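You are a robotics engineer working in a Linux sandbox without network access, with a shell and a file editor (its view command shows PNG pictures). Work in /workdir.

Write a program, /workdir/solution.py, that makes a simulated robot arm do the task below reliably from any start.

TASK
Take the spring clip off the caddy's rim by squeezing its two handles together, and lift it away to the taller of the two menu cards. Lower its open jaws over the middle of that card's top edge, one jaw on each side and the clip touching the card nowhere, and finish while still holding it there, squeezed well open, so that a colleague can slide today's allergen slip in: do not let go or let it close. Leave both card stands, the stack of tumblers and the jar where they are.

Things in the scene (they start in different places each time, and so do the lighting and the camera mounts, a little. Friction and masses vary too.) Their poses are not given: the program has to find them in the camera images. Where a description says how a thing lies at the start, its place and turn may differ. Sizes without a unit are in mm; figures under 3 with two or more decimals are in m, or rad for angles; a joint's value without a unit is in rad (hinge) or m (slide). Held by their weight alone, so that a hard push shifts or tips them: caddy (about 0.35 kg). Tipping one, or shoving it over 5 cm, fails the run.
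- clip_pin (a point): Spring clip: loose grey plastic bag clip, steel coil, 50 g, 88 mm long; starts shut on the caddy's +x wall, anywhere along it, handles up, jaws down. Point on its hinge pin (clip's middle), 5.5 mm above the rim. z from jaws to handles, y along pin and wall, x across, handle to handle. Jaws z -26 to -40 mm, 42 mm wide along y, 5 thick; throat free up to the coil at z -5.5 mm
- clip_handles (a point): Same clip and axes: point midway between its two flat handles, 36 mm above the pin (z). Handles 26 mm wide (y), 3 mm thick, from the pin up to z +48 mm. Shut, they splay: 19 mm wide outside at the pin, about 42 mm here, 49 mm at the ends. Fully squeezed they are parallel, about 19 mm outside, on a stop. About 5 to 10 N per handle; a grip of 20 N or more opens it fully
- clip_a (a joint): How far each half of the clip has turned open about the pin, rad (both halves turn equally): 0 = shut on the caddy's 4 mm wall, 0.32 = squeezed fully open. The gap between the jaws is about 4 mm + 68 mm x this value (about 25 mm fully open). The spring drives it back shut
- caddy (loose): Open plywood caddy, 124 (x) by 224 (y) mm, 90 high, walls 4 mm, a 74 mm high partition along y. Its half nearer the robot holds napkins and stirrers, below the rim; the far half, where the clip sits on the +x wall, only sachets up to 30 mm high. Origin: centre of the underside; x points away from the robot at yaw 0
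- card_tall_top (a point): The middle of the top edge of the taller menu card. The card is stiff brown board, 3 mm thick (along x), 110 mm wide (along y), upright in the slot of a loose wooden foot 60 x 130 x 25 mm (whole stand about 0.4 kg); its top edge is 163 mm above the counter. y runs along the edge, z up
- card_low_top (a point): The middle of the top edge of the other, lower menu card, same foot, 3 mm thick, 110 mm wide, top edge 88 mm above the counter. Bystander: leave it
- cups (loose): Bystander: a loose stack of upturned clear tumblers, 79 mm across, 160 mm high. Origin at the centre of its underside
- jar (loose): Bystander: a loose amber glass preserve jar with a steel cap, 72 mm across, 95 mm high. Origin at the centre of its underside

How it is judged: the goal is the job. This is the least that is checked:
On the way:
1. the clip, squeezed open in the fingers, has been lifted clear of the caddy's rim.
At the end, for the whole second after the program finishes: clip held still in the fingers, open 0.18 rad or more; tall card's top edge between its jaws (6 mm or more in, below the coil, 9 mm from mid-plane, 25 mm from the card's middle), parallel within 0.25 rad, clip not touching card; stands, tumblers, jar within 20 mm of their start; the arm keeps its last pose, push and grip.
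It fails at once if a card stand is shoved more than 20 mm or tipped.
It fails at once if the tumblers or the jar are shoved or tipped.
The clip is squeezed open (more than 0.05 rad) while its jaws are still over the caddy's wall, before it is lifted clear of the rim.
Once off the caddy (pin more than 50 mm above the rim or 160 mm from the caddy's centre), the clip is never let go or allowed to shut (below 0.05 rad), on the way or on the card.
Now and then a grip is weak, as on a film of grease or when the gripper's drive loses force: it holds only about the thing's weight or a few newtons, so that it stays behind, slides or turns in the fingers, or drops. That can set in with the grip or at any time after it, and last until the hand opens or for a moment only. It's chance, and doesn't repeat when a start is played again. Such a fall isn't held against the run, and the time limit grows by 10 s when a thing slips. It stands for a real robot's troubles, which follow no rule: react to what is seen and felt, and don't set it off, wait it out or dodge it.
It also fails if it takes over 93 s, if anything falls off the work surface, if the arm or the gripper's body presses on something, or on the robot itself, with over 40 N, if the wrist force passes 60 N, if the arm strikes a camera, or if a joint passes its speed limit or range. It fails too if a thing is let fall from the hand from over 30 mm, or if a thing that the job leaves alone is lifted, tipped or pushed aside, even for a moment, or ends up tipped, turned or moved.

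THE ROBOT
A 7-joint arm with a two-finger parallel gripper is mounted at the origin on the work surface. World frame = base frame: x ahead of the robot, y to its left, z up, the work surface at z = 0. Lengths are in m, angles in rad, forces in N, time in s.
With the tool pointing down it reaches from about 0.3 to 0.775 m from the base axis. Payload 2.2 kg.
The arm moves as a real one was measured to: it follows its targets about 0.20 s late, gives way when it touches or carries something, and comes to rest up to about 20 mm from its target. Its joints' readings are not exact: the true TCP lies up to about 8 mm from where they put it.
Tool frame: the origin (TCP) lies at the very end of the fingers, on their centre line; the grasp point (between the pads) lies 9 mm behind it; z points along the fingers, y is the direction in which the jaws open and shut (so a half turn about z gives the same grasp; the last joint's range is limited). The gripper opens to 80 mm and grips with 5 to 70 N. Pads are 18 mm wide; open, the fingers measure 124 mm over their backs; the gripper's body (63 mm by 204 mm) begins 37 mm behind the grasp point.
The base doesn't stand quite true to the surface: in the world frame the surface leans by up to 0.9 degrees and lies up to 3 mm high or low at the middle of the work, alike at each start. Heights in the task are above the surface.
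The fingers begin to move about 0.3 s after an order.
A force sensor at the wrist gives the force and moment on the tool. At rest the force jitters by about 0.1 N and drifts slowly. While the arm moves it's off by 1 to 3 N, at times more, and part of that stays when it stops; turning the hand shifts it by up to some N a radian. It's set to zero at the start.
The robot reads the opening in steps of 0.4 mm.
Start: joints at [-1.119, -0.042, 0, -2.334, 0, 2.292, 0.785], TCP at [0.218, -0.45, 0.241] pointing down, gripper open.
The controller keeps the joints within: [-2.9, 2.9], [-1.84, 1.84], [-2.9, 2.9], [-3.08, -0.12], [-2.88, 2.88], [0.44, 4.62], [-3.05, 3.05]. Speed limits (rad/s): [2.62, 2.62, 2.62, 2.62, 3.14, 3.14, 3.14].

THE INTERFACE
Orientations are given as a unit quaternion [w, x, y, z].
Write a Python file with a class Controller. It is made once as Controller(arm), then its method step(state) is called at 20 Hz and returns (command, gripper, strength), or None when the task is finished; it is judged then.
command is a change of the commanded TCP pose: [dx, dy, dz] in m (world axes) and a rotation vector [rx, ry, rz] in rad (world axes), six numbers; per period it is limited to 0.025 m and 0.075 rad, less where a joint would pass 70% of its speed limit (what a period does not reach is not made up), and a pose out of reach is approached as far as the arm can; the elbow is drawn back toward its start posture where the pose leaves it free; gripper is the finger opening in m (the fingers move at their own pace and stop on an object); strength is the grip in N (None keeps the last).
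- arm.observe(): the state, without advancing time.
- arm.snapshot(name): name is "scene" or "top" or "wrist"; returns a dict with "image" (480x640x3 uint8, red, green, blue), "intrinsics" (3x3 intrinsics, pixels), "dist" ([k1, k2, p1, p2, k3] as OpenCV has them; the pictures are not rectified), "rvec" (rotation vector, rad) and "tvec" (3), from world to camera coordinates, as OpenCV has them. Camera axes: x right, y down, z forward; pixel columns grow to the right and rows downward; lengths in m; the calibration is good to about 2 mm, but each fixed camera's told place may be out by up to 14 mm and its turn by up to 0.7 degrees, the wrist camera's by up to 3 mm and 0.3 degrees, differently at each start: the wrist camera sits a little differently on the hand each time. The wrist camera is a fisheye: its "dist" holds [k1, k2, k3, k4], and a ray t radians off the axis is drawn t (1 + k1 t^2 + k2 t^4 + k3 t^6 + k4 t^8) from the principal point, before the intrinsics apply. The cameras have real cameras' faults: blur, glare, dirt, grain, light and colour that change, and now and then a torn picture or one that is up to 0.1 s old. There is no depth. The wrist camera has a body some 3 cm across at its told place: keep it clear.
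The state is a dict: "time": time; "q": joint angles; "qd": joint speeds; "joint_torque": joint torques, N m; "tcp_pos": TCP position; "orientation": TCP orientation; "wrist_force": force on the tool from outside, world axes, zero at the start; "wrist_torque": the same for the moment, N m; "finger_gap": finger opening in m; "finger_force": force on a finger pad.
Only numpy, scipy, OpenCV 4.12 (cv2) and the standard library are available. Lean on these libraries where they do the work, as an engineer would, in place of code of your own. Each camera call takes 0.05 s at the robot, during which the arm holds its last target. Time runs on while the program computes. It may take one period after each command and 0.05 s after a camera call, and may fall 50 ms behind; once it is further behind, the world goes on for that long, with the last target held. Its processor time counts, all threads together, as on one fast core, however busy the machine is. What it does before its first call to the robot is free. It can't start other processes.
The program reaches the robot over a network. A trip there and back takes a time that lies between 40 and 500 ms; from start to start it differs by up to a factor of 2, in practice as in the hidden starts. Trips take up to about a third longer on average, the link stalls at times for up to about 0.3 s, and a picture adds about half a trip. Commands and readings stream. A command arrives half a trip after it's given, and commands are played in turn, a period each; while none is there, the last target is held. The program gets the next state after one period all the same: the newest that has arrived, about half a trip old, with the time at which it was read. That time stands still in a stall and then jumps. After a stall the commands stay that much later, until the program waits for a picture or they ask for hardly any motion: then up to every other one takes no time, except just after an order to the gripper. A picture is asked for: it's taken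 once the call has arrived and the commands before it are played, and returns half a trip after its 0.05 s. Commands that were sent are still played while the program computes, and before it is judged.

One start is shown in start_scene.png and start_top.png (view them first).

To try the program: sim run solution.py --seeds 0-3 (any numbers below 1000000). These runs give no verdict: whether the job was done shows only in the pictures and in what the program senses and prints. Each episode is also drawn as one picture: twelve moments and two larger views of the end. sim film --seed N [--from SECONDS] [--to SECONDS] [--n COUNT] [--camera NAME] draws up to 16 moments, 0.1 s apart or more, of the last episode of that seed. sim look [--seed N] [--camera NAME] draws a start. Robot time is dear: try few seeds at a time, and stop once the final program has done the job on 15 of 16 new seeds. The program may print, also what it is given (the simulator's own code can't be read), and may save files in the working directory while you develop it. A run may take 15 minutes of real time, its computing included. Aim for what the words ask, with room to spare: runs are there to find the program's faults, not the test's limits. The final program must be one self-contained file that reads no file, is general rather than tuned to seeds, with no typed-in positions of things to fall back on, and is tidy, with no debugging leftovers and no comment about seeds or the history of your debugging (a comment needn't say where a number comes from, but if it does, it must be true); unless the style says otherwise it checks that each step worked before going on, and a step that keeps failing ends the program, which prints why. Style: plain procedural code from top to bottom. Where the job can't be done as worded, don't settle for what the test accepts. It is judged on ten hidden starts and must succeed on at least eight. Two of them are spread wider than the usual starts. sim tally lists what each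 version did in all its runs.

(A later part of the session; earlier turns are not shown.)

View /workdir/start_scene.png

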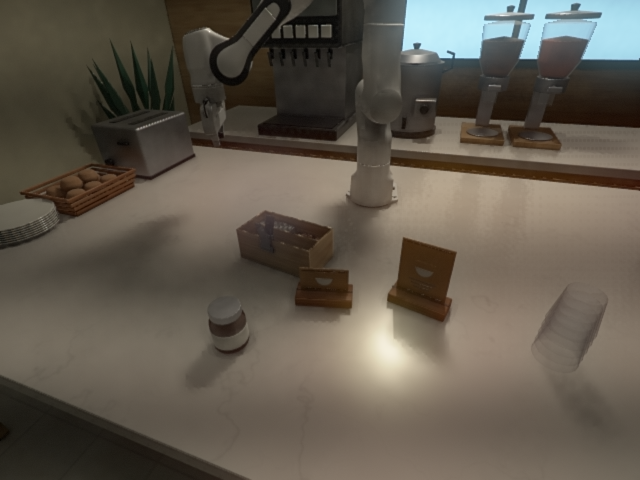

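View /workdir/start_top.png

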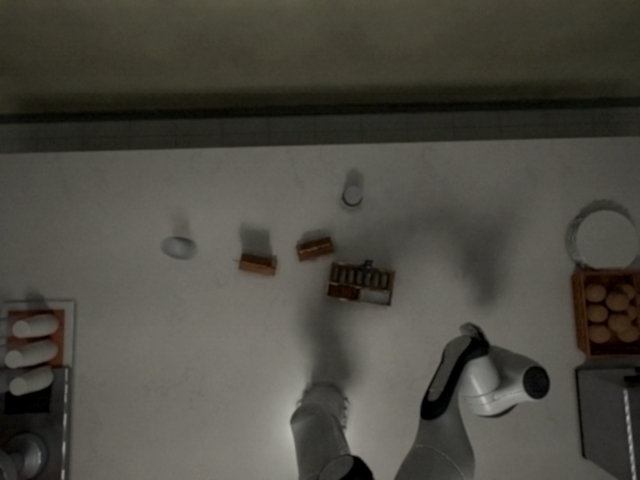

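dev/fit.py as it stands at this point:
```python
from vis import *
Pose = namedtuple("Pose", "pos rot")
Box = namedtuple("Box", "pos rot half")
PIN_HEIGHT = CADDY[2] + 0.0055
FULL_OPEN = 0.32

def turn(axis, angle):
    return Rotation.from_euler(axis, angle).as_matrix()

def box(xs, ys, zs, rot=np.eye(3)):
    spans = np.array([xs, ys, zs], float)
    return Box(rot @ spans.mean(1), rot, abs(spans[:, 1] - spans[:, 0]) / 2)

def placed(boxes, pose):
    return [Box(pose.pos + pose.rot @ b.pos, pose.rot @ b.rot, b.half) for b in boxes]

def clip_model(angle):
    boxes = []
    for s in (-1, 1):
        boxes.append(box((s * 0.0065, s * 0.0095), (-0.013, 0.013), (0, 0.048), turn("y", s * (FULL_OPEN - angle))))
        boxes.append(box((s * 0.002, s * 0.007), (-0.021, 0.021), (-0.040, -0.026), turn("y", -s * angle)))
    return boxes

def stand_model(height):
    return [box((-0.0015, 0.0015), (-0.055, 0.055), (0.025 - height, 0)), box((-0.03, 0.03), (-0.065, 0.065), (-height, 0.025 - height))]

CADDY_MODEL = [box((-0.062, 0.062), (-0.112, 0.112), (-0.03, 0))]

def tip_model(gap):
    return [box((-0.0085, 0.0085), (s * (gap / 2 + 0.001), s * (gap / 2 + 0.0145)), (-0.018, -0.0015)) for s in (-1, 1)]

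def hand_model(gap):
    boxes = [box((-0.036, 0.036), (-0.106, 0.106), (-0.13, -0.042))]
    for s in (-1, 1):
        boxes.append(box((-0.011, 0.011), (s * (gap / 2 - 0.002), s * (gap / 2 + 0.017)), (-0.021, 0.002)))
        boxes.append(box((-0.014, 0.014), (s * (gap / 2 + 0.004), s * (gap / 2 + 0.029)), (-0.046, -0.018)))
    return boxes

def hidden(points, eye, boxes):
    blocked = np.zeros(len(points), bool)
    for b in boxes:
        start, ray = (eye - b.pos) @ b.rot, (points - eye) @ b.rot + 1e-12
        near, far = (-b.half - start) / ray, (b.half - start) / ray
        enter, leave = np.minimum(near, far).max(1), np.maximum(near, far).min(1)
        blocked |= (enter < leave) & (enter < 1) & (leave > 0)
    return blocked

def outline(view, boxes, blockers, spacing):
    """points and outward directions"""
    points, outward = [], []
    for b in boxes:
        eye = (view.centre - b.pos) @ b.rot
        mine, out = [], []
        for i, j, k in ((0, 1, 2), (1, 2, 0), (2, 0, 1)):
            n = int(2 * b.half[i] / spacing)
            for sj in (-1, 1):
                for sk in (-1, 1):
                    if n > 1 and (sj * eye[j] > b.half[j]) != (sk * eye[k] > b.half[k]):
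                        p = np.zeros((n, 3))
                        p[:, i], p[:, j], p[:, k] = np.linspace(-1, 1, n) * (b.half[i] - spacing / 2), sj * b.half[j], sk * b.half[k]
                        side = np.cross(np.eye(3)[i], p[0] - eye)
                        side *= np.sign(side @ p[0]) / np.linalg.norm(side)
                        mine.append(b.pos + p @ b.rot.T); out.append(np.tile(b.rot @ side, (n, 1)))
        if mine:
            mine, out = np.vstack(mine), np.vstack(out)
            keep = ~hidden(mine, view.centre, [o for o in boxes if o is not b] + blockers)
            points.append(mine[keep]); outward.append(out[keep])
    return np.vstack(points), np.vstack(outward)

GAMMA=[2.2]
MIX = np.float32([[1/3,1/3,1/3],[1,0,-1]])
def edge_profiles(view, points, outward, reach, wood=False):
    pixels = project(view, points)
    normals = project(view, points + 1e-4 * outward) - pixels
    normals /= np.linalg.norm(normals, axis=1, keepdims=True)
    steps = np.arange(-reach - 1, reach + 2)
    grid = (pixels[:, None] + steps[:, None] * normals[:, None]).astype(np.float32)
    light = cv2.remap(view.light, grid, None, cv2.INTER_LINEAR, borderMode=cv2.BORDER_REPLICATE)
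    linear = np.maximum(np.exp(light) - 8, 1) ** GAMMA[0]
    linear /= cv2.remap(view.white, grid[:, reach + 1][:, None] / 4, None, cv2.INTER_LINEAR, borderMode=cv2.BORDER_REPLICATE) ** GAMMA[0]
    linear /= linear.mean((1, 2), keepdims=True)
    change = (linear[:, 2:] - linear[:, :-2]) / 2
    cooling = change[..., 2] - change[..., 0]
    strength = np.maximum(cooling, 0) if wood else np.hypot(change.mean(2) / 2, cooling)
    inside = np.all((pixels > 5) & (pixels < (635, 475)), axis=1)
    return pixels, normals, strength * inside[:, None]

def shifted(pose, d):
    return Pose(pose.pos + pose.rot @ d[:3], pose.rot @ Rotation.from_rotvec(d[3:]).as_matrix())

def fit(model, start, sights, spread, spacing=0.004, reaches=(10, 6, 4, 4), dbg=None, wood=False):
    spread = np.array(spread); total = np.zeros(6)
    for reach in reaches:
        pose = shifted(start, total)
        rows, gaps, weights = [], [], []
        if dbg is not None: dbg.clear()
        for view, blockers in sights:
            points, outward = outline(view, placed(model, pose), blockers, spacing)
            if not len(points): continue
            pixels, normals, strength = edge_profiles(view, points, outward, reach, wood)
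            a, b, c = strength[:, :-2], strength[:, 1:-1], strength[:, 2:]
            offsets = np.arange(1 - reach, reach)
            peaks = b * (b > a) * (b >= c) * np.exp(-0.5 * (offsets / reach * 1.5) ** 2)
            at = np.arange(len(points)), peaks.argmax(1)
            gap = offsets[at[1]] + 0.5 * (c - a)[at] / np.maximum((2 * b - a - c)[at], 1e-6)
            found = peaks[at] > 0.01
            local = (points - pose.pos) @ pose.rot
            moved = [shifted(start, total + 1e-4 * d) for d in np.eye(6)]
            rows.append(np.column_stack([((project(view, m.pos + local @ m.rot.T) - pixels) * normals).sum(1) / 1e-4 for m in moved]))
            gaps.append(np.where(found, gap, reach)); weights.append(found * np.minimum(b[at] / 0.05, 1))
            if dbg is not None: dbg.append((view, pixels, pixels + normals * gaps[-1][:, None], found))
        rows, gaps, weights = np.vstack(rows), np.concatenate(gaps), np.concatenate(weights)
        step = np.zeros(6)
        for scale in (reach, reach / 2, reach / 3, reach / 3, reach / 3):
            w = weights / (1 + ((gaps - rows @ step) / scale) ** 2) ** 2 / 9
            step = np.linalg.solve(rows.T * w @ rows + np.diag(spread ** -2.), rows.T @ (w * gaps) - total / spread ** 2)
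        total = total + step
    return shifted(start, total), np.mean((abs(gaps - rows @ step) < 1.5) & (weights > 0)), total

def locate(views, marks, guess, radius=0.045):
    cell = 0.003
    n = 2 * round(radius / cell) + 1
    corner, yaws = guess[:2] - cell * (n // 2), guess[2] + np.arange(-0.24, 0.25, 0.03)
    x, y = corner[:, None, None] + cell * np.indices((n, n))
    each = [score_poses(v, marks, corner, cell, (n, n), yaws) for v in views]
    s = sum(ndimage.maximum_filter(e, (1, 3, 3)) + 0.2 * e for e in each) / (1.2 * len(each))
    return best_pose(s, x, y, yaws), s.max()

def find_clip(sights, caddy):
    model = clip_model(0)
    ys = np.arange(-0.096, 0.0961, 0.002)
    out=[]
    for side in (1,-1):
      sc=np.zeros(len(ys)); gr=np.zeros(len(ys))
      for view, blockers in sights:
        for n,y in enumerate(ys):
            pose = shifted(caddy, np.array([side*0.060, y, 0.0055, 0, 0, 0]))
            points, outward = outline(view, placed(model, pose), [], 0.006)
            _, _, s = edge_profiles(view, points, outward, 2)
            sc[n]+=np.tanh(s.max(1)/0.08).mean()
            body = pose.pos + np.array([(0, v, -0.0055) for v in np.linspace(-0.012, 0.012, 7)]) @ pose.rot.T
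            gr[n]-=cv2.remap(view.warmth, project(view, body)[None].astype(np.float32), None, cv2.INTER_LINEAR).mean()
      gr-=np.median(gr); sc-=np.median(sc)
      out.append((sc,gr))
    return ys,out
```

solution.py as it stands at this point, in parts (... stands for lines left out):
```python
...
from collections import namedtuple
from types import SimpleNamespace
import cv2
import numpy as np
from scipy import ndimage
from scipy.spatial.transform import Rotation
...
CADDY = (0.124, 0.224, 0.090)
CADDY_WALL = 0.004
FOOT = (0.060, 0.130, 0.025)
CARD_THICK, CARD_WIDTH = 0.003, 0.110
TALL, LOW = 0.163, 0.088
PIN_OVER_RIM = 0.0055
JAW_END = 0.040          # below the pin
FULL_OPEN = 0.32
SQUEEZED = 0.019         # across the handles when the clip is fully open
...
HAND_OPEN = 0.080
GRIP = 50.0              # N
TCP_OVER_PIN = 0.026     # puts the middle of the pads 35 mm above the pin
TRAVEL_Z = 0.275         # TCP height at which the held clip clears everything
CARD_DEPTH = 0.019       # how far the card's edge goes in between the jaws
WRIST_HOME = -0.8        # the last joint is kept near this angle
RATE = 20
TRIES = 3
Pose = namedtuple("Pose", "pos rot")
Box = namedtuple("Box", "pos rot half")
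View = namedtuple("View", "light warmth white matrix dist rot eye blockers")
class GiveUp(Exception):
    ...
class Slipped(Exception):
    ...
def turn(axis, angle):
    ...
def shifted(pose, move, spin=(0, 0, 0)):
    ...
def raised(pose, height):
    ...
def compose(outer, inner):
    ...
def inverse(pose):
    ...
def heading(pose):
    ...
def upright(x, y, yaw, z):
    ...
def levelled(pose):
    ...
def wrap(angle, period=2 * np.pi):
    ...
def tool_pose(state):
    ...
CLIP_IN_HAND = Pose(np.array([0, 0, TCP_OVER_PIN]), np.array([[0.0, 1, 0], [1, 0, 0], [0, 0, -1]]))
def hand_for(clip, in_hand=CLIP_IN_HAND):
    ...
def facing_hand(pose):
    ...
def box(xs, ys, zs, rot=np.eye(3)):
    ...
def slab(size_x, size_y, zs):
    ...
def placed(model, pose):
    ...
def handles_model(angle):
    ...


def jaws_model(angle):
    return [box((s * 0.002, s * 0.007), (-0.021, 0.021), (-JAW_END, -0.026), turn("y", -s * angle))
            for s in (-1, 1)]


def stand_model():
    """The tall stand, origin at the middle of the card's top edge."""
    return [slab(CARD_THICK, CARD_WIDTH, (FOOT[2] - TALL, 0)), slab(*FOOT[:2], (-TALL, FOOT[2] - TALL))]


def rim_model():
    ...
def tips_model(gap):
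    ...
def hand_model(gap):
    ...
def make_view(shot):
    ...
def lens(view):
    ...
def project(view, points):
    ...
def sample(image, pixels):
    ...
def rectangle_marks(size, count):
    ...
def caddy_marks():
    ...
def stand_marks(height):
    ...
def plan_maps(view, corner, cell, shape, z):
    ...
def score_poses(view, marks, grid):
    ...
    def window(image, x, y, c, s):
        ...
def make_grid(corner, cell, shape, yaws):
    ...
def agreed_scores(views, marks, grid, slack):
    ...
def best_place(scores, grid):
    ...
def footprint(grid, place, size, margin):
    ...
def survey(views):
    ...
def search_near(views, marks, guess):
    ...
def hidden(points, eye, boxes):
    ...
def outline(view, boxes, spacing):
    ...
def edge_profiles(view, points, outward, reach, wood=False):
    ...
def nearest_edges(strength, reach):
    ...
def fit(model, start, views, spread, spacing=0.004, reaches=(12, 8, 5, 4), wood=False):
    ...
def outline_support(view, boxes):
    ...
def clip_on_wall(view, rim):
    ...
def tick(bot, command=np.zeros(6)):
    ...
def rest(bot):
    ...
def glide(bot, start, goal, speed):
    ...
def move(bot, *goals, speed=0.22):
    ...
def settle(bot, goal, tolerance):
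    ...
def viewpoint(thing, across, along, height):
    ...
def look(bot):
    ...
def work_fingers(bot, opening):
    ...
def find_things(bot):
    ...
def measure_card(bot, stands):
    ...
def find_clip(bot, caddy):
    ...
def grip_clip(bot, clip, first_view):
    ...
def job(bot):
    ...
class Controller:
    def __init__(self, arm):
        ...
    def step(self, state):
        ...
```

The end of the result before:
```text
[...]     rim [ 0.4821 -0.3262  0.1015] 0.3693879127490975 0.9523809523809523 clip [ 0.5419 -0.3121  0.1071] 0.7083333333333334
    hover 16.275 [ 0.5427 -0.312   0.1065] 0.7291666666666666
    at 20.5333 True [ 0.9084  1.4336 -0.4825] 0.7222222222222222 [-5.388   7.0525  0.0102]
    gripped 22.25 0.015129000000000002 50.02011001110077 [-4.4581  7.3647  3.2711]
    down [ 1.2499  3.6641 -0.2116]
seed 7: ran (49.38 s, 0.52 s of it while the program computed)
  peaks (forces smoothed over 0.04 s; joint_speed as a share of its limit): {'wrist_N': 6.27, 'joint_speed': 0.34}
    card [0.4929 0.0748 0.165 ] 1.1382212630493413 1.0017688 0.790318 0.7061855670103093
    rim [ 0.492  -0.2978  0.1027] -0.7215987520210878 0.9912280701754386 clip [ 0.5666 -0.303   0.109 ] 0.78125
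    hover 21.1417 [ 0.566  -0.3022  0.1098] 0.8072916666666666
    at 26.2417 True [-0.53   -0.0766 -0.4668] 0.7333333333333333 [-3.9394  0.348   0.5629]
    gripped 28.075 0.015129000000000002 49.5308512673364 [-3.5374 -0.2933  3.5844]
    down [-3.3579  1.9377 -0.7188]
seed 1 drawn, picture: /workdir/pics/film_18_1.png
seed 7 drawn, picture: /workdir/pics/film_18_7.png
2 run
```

```bash
cd /workdir/dev; cat > ld.py <<'E'
import sys,pickle,glob; sys.path.insert(0,'/workdir')
from solution import *
np.set_printoptions(precision=1,suppress=True,linewidth=200)
def shots(k): return [pickle.load(open(f,'rb')) for f in sorted(glob.glob(f'/workdir/dev/runs/s{k}/*.pkl'))]
def log(k):
    f=open(f'/workdir/dev/runs/s{k}/log','rb');o=[]
    try:
        while 1:o.append(pickle.load(f))
    except EOFError: return o
E
python3 -c "
from ld import *
rows=[]
for k in(1,7):
    S=shots(k); w=[cv2.resize(d['image'][170:410,160:400,::-1],None,fx=2.6,fy=2.6,interpolation=cv2.INTER_CUBIC) for n,d,s in S[6:12]]
    rows+=[np.hstack(w[:3]),np.hstack(w[3:])]
cv2.imwrite('../t.png',np.vstack(rows))"
```

View /workdir/t.png

View /workdir/pics/film_18_1.png

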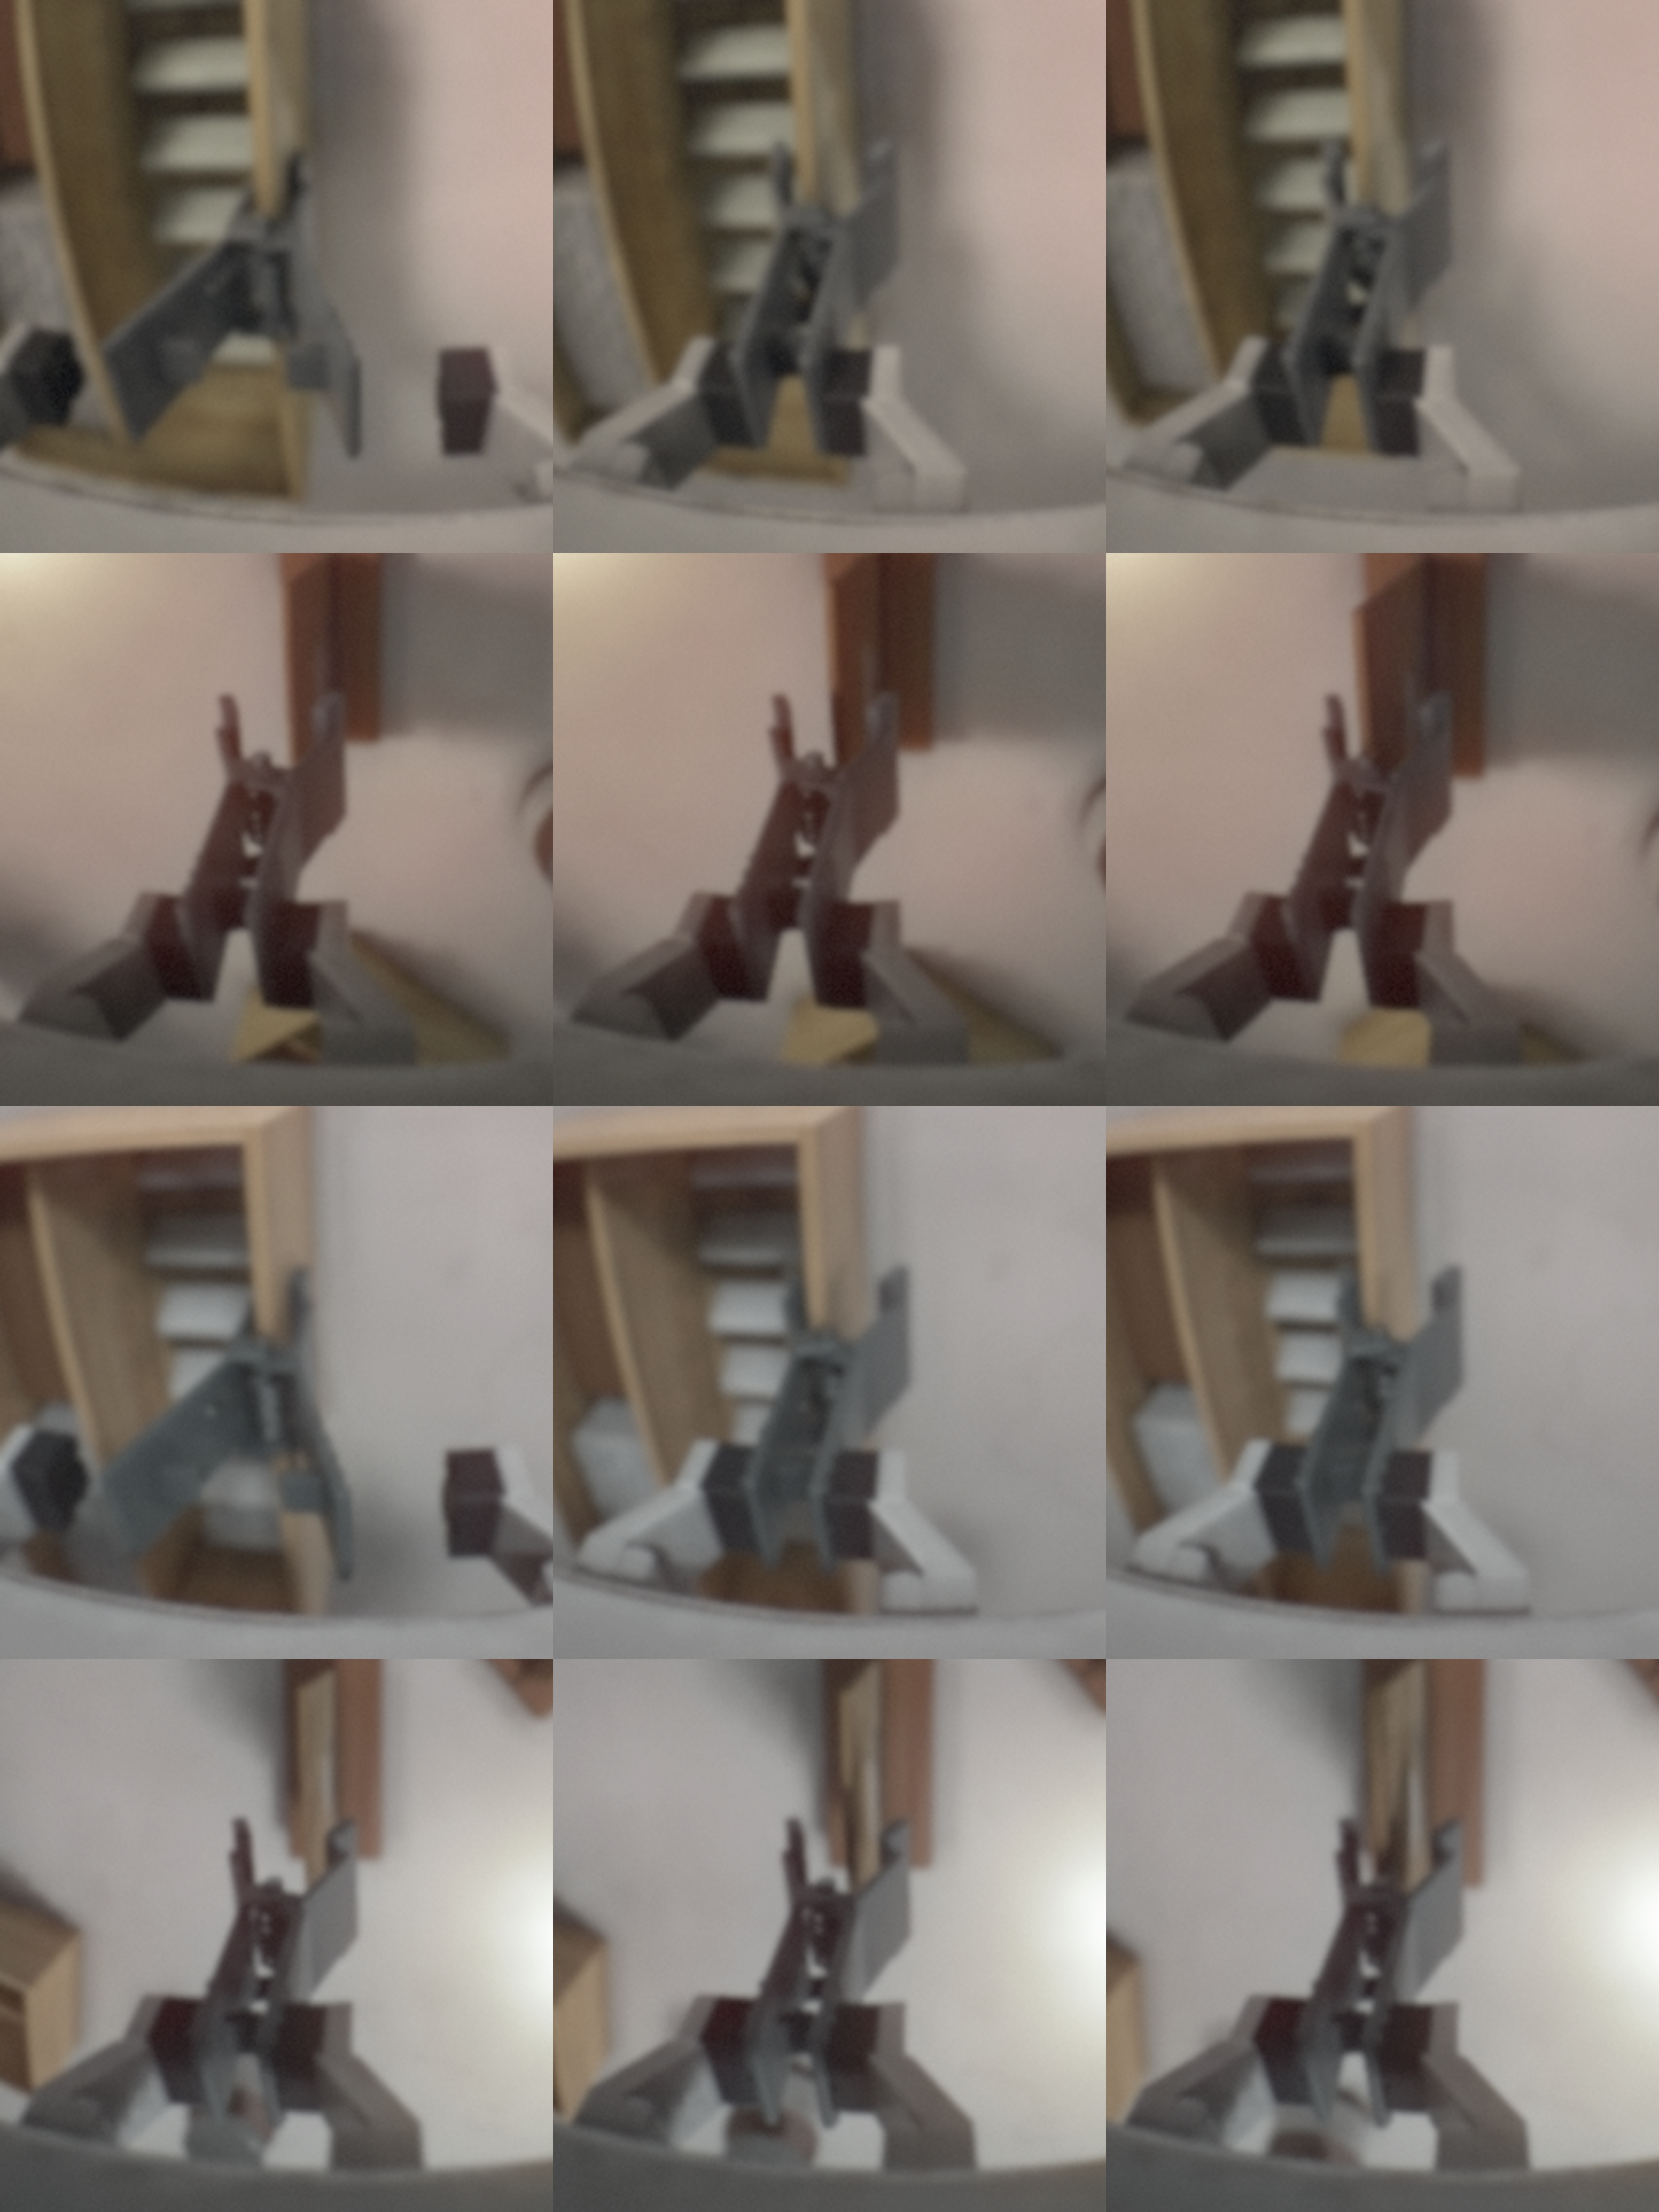

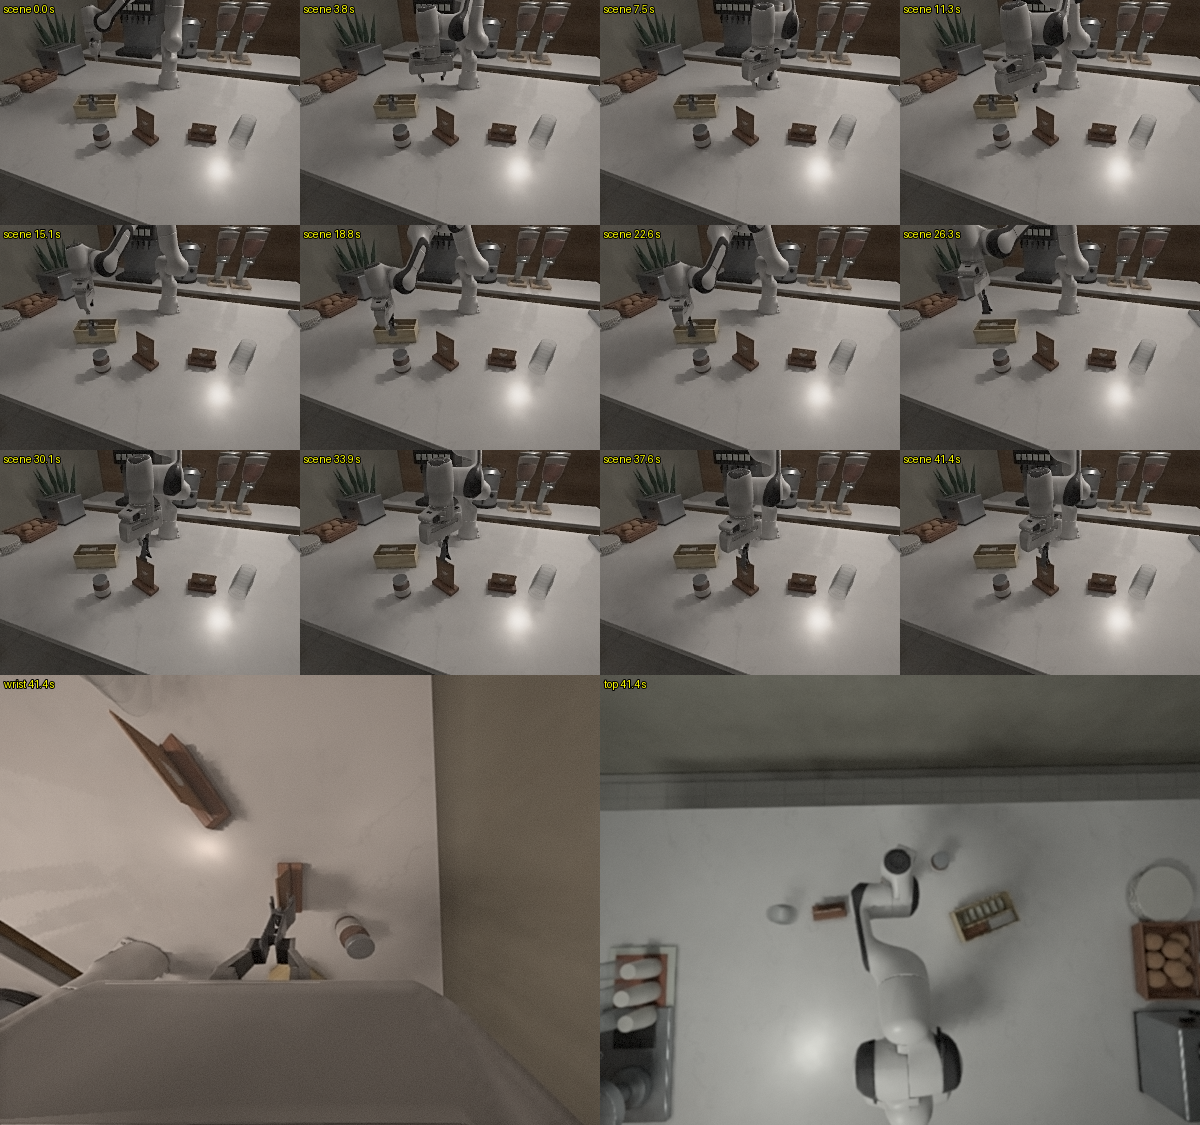

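```bash
cd /workdir/dev; cat >> ld.py <<'E'
class FakeArm:
    def __init__(s,x): s.x=x
    def snapshot(s,n): return s.x[1]
    def observe(s): return s.x[2]
def views(k):
    bot=SimpleNamespace(camera_offsets=[]);o=[]
    for x in shots(k):
        if x[0]=='wrist': bot.arm=FakeArm(x); o.append((look(bot),tool_pose(x[2]),x[2]))
    return o
def draw(v,sets,c=(280,290),z=4,size=640):
    M=np.float32([[z,0,size/2-z*c[0]],[0,z,size/2-z*c[1]]])
    im=np.exp(v.light)-8; im=im*230/np.percentile(im[150:400,150:420],97)
    im=cv2.warpAffine(np.clip(im,0,255).astype('uint8')[...,::-1],M,(size,size))
    for (vv,bx),col in zip(sets,((0,255,0),(255,100,0),(0,0,255))):
        p=outline(vv,bx,.0015)[0]
        if len(p):
            for a in project(v,p): cv2.circle(im,tuple(np.int32(M@np.r_[a,1])),1,col,-1)
    return im
E
cat > a7.py <<'E'
from ld import *
def arms(): return [box((s*.0065,s*.0095),(-.019,.019),(-.028,-.002),turn('y',-s*(.32-.1))) for s in(-1,1)]
rows=[]
for k in(1,7):
    V=views(k); row=[]
    for v,t,s in V[5:]:
        m=handles_model(.32)+jaws_model(.32)+arms()
        st=compose(t,CLIP_IN_HAND)
        p,q=fit(m,st,[v],[.002,.005,.005,.08,.02,.02],.002,(8,5,4))
        e=compose(inverse(st),p);print(k,e.pos*1e3,Rotation.from_matrix(e.rot).as_rotvec()*1e3,round(q,2),s['finger_gap'])
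        row.append(draw(v,[(v,placed(m,st)),(v,placed(m,p))],(275,285),5))
    rows.append(np.hstack([row[1],row[2],row[4]]))
cv2.imwrite('../t.png',np.vstack(rows))
E
python3 a7.py
```

View /workdir/t.png

```text
1 [ 0.3  1.3 -3.1] [-21.5   1.9  -1.5] 0.63 0.015129000000000002
1 [ 0.3  2.  -2.3] [-15.5   5.2  -1.9] 0.67 0.015129000000000002
1 [ 0.3  1.6 -4.6] [-15.5   0.4  -4. ] 0.65 0.015129000000000002
1 [ 0.3  1.4 -4.4] [-26.3  -0.6  -4.3] 0.68 0.015129000000000002
1 [ 0.2  1.4 -4. ] [-22.8  -0.5  -3.3] 0.68 0.015129000000000002
7 [ 2.1 -1.  -3. ] [ 38.2  -6.  -10.4] 0.74 0.015129000000000002
7 [ 2.1 -1.2 -3.4] [35.4 -5.  -5.8] 0.73 0.015129000000000002
7 [ 2.2 -0.4 -3. ] [ 21.6  -5.4 -11.6] 0.85 0.015129000000000002
7 [ 2.2 -0.3 -3. ] [ 23.1  -5.5 -11. ] 0.83 0.015129000000000002
7 [ 2.3 -0.4 -2.4] [21.8 -4.1 -7.4] 0.8 0.015129000000000002
```

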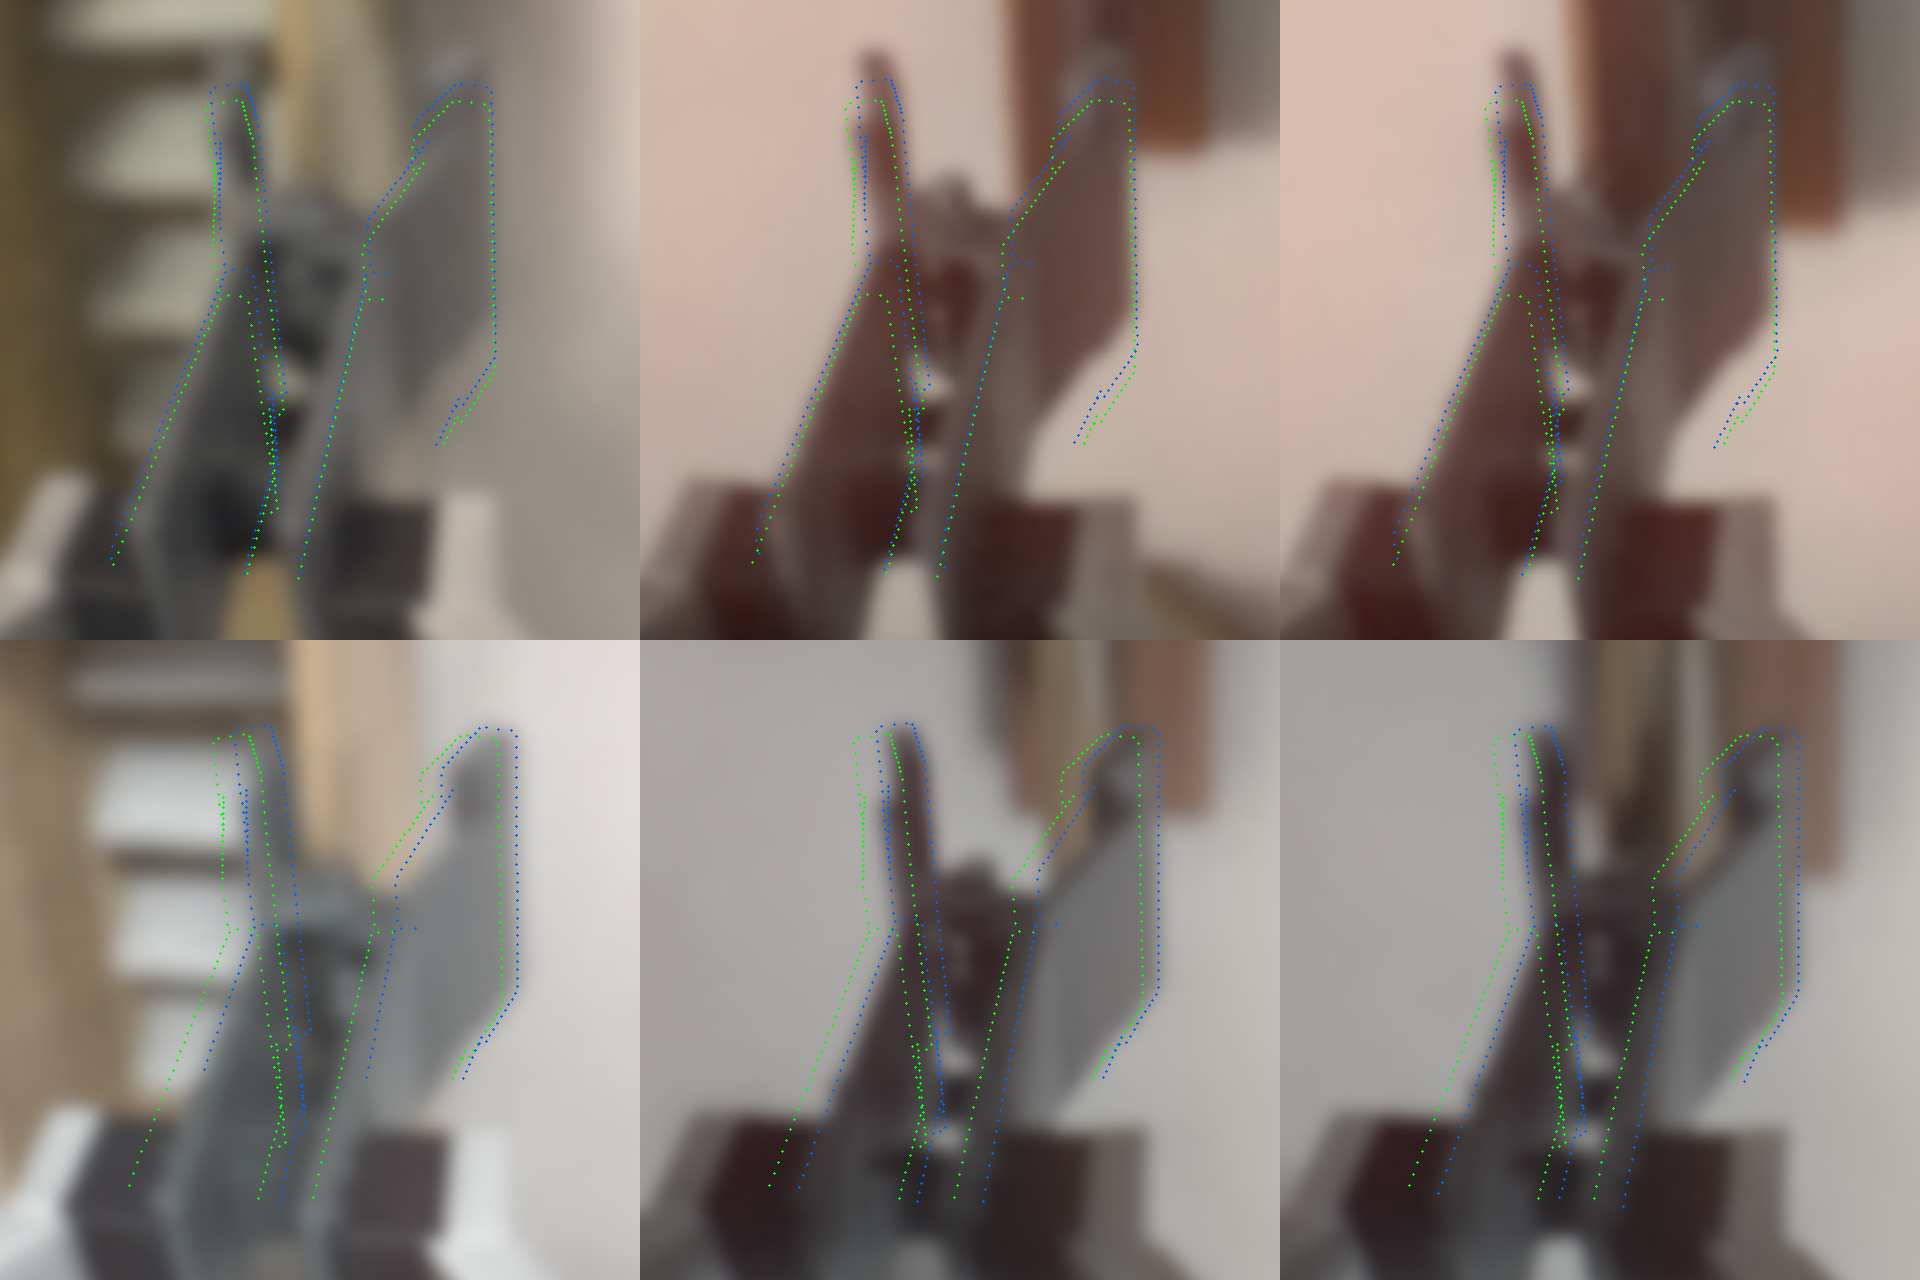

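```bash
cd /workdir; python3 - <<'E'
s=open('solution.py').read()
s=s.replace('''def stand_model():''','''def clip_model(angle):
    arms = [box((s * 0.0065, s * 0.009), (-0.017, 0.017), (-0.026, -0.002), turn("y", s * (0.11 - angle)))
            for s in (-1, 1)]
    return handles_model(angle) + arms + jaws_model(angle)


def stand_model():''')
open('solution.py','w').write(s)
E
cd dev; cat > a8.py <<'E'
from ld import *
rows=[]
for k,card in((1,(.6056,.0158,-.419,.1705)),(7,(.4929,.0748,1.138,.165))):
    V=views(k); row=[]
    card,q=fit(stand_model(),upright(*card),[V[0][0],V[1][0]],[0.01] * 3 + [0.015, 0.015, 0.05])
    print(Rotation.from_matrix(card.rot).as_euler('xyz')*1e3)
    for v,t,s in V[:2]+V[7:]:
        st=compose(t,CLIP_IN_HAND)
        v2=v._replace(blockers=v.blockers+placed([slab(.046,.05,(-.044,.03))],st)) if s['finger_gap']<.05 else v
        for m in (stand_model(),stand_model()[:1]):
          p,q=fit(m,card,[v2],[.003,.003,.002,.005,.005,.02],.003,(8,5,4))
          e=compose(inverse(card),p);print(k,e.pos*1e3,Rotation.from_matrix(e.rot).as_rotvec()*1e3,round(q,2),end=' | ')
          if len(m)==2: row.append(draw(v,[(v2,placed(stand_model(),card)),(v2,placed(stand_model(),p))],(290,220),3.5))
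        print()
    rows.append(np.hstack(row[2:]))
cv2.imwrite('../t.png',np.vstack(rows))
E
python3 a8.py
```

View /workdir/t.png

```text
[  -7.2  -29.3 -418.3]
1 [-0.5  2.3  0.6] [ 1.  -1.7 -4.2] 0.91 | 1 [-0.4  2.1  0.4] [-0.8 -1.2 -6.2] 0.86 | 
1 [-0.8 -1.2 -0.7] [-2.5  0.  -7.6] 0.82 | 1 [-0.7 -1.2 -0.6] [-1.8  0.3 -9. ] 0.74 | 
1 [-0.3 -0.7 -0.3] [-0.2 -1.9  0.8] 0.85 | 1 [-0.8 -1.1  0. ] [-0.2  1.1 -1.6] 0.72 | 
1 [-1.2  0.1 -0.2] [-0.  -2.   3.5] 0.86 | 1 [-2.  -0.5 -0.1] [-0.5  2.4 -2.4] 0.88 | 
1 [-2.   0.5  0. ] [-0.3 -1.7  1.8] 0.83 | 1 [-2.   0.2  0.2] [-1.  -0.6  3.6] 0.67 | 
[ -19.3   -0.3 1139.8]
7 [ 0.  -0.6  0.4] [-3.   0.2 -5.7] 0.81 | 7 [ 0.3 -0.1  0.6] [-2.1 -1.4 -4.8] 0.76 | 
7 [-0.6  3.   0.9] [-2.   0.3 -1.4] 0.86 | 7 [-0.2  3.2  0.2] [-1.2 -1.  -5.3] 0.84 | 
7 [-0.4 -0.9  0.3] [-1.   2.2 -5.8] 0.88 | 7 [-0.1 -0.7 -0.1] [-0.9  1.1 -3.1] 0.84 | 
7 [ 0.7 -0.2  0.3] [ 0.3  2.1 -6.4] 0.92 | 7 [-0.5 -1.5 -0. ] [-0.4  1.4 -7.6] 0.89 | 
7 [1.  0.9 0. ] [ 0.3  0.5 -1.3] 0.88 | 7 [-0.6 -0.3 -0.1] [-0.3  0.9 -4.7] 0.86 |
```

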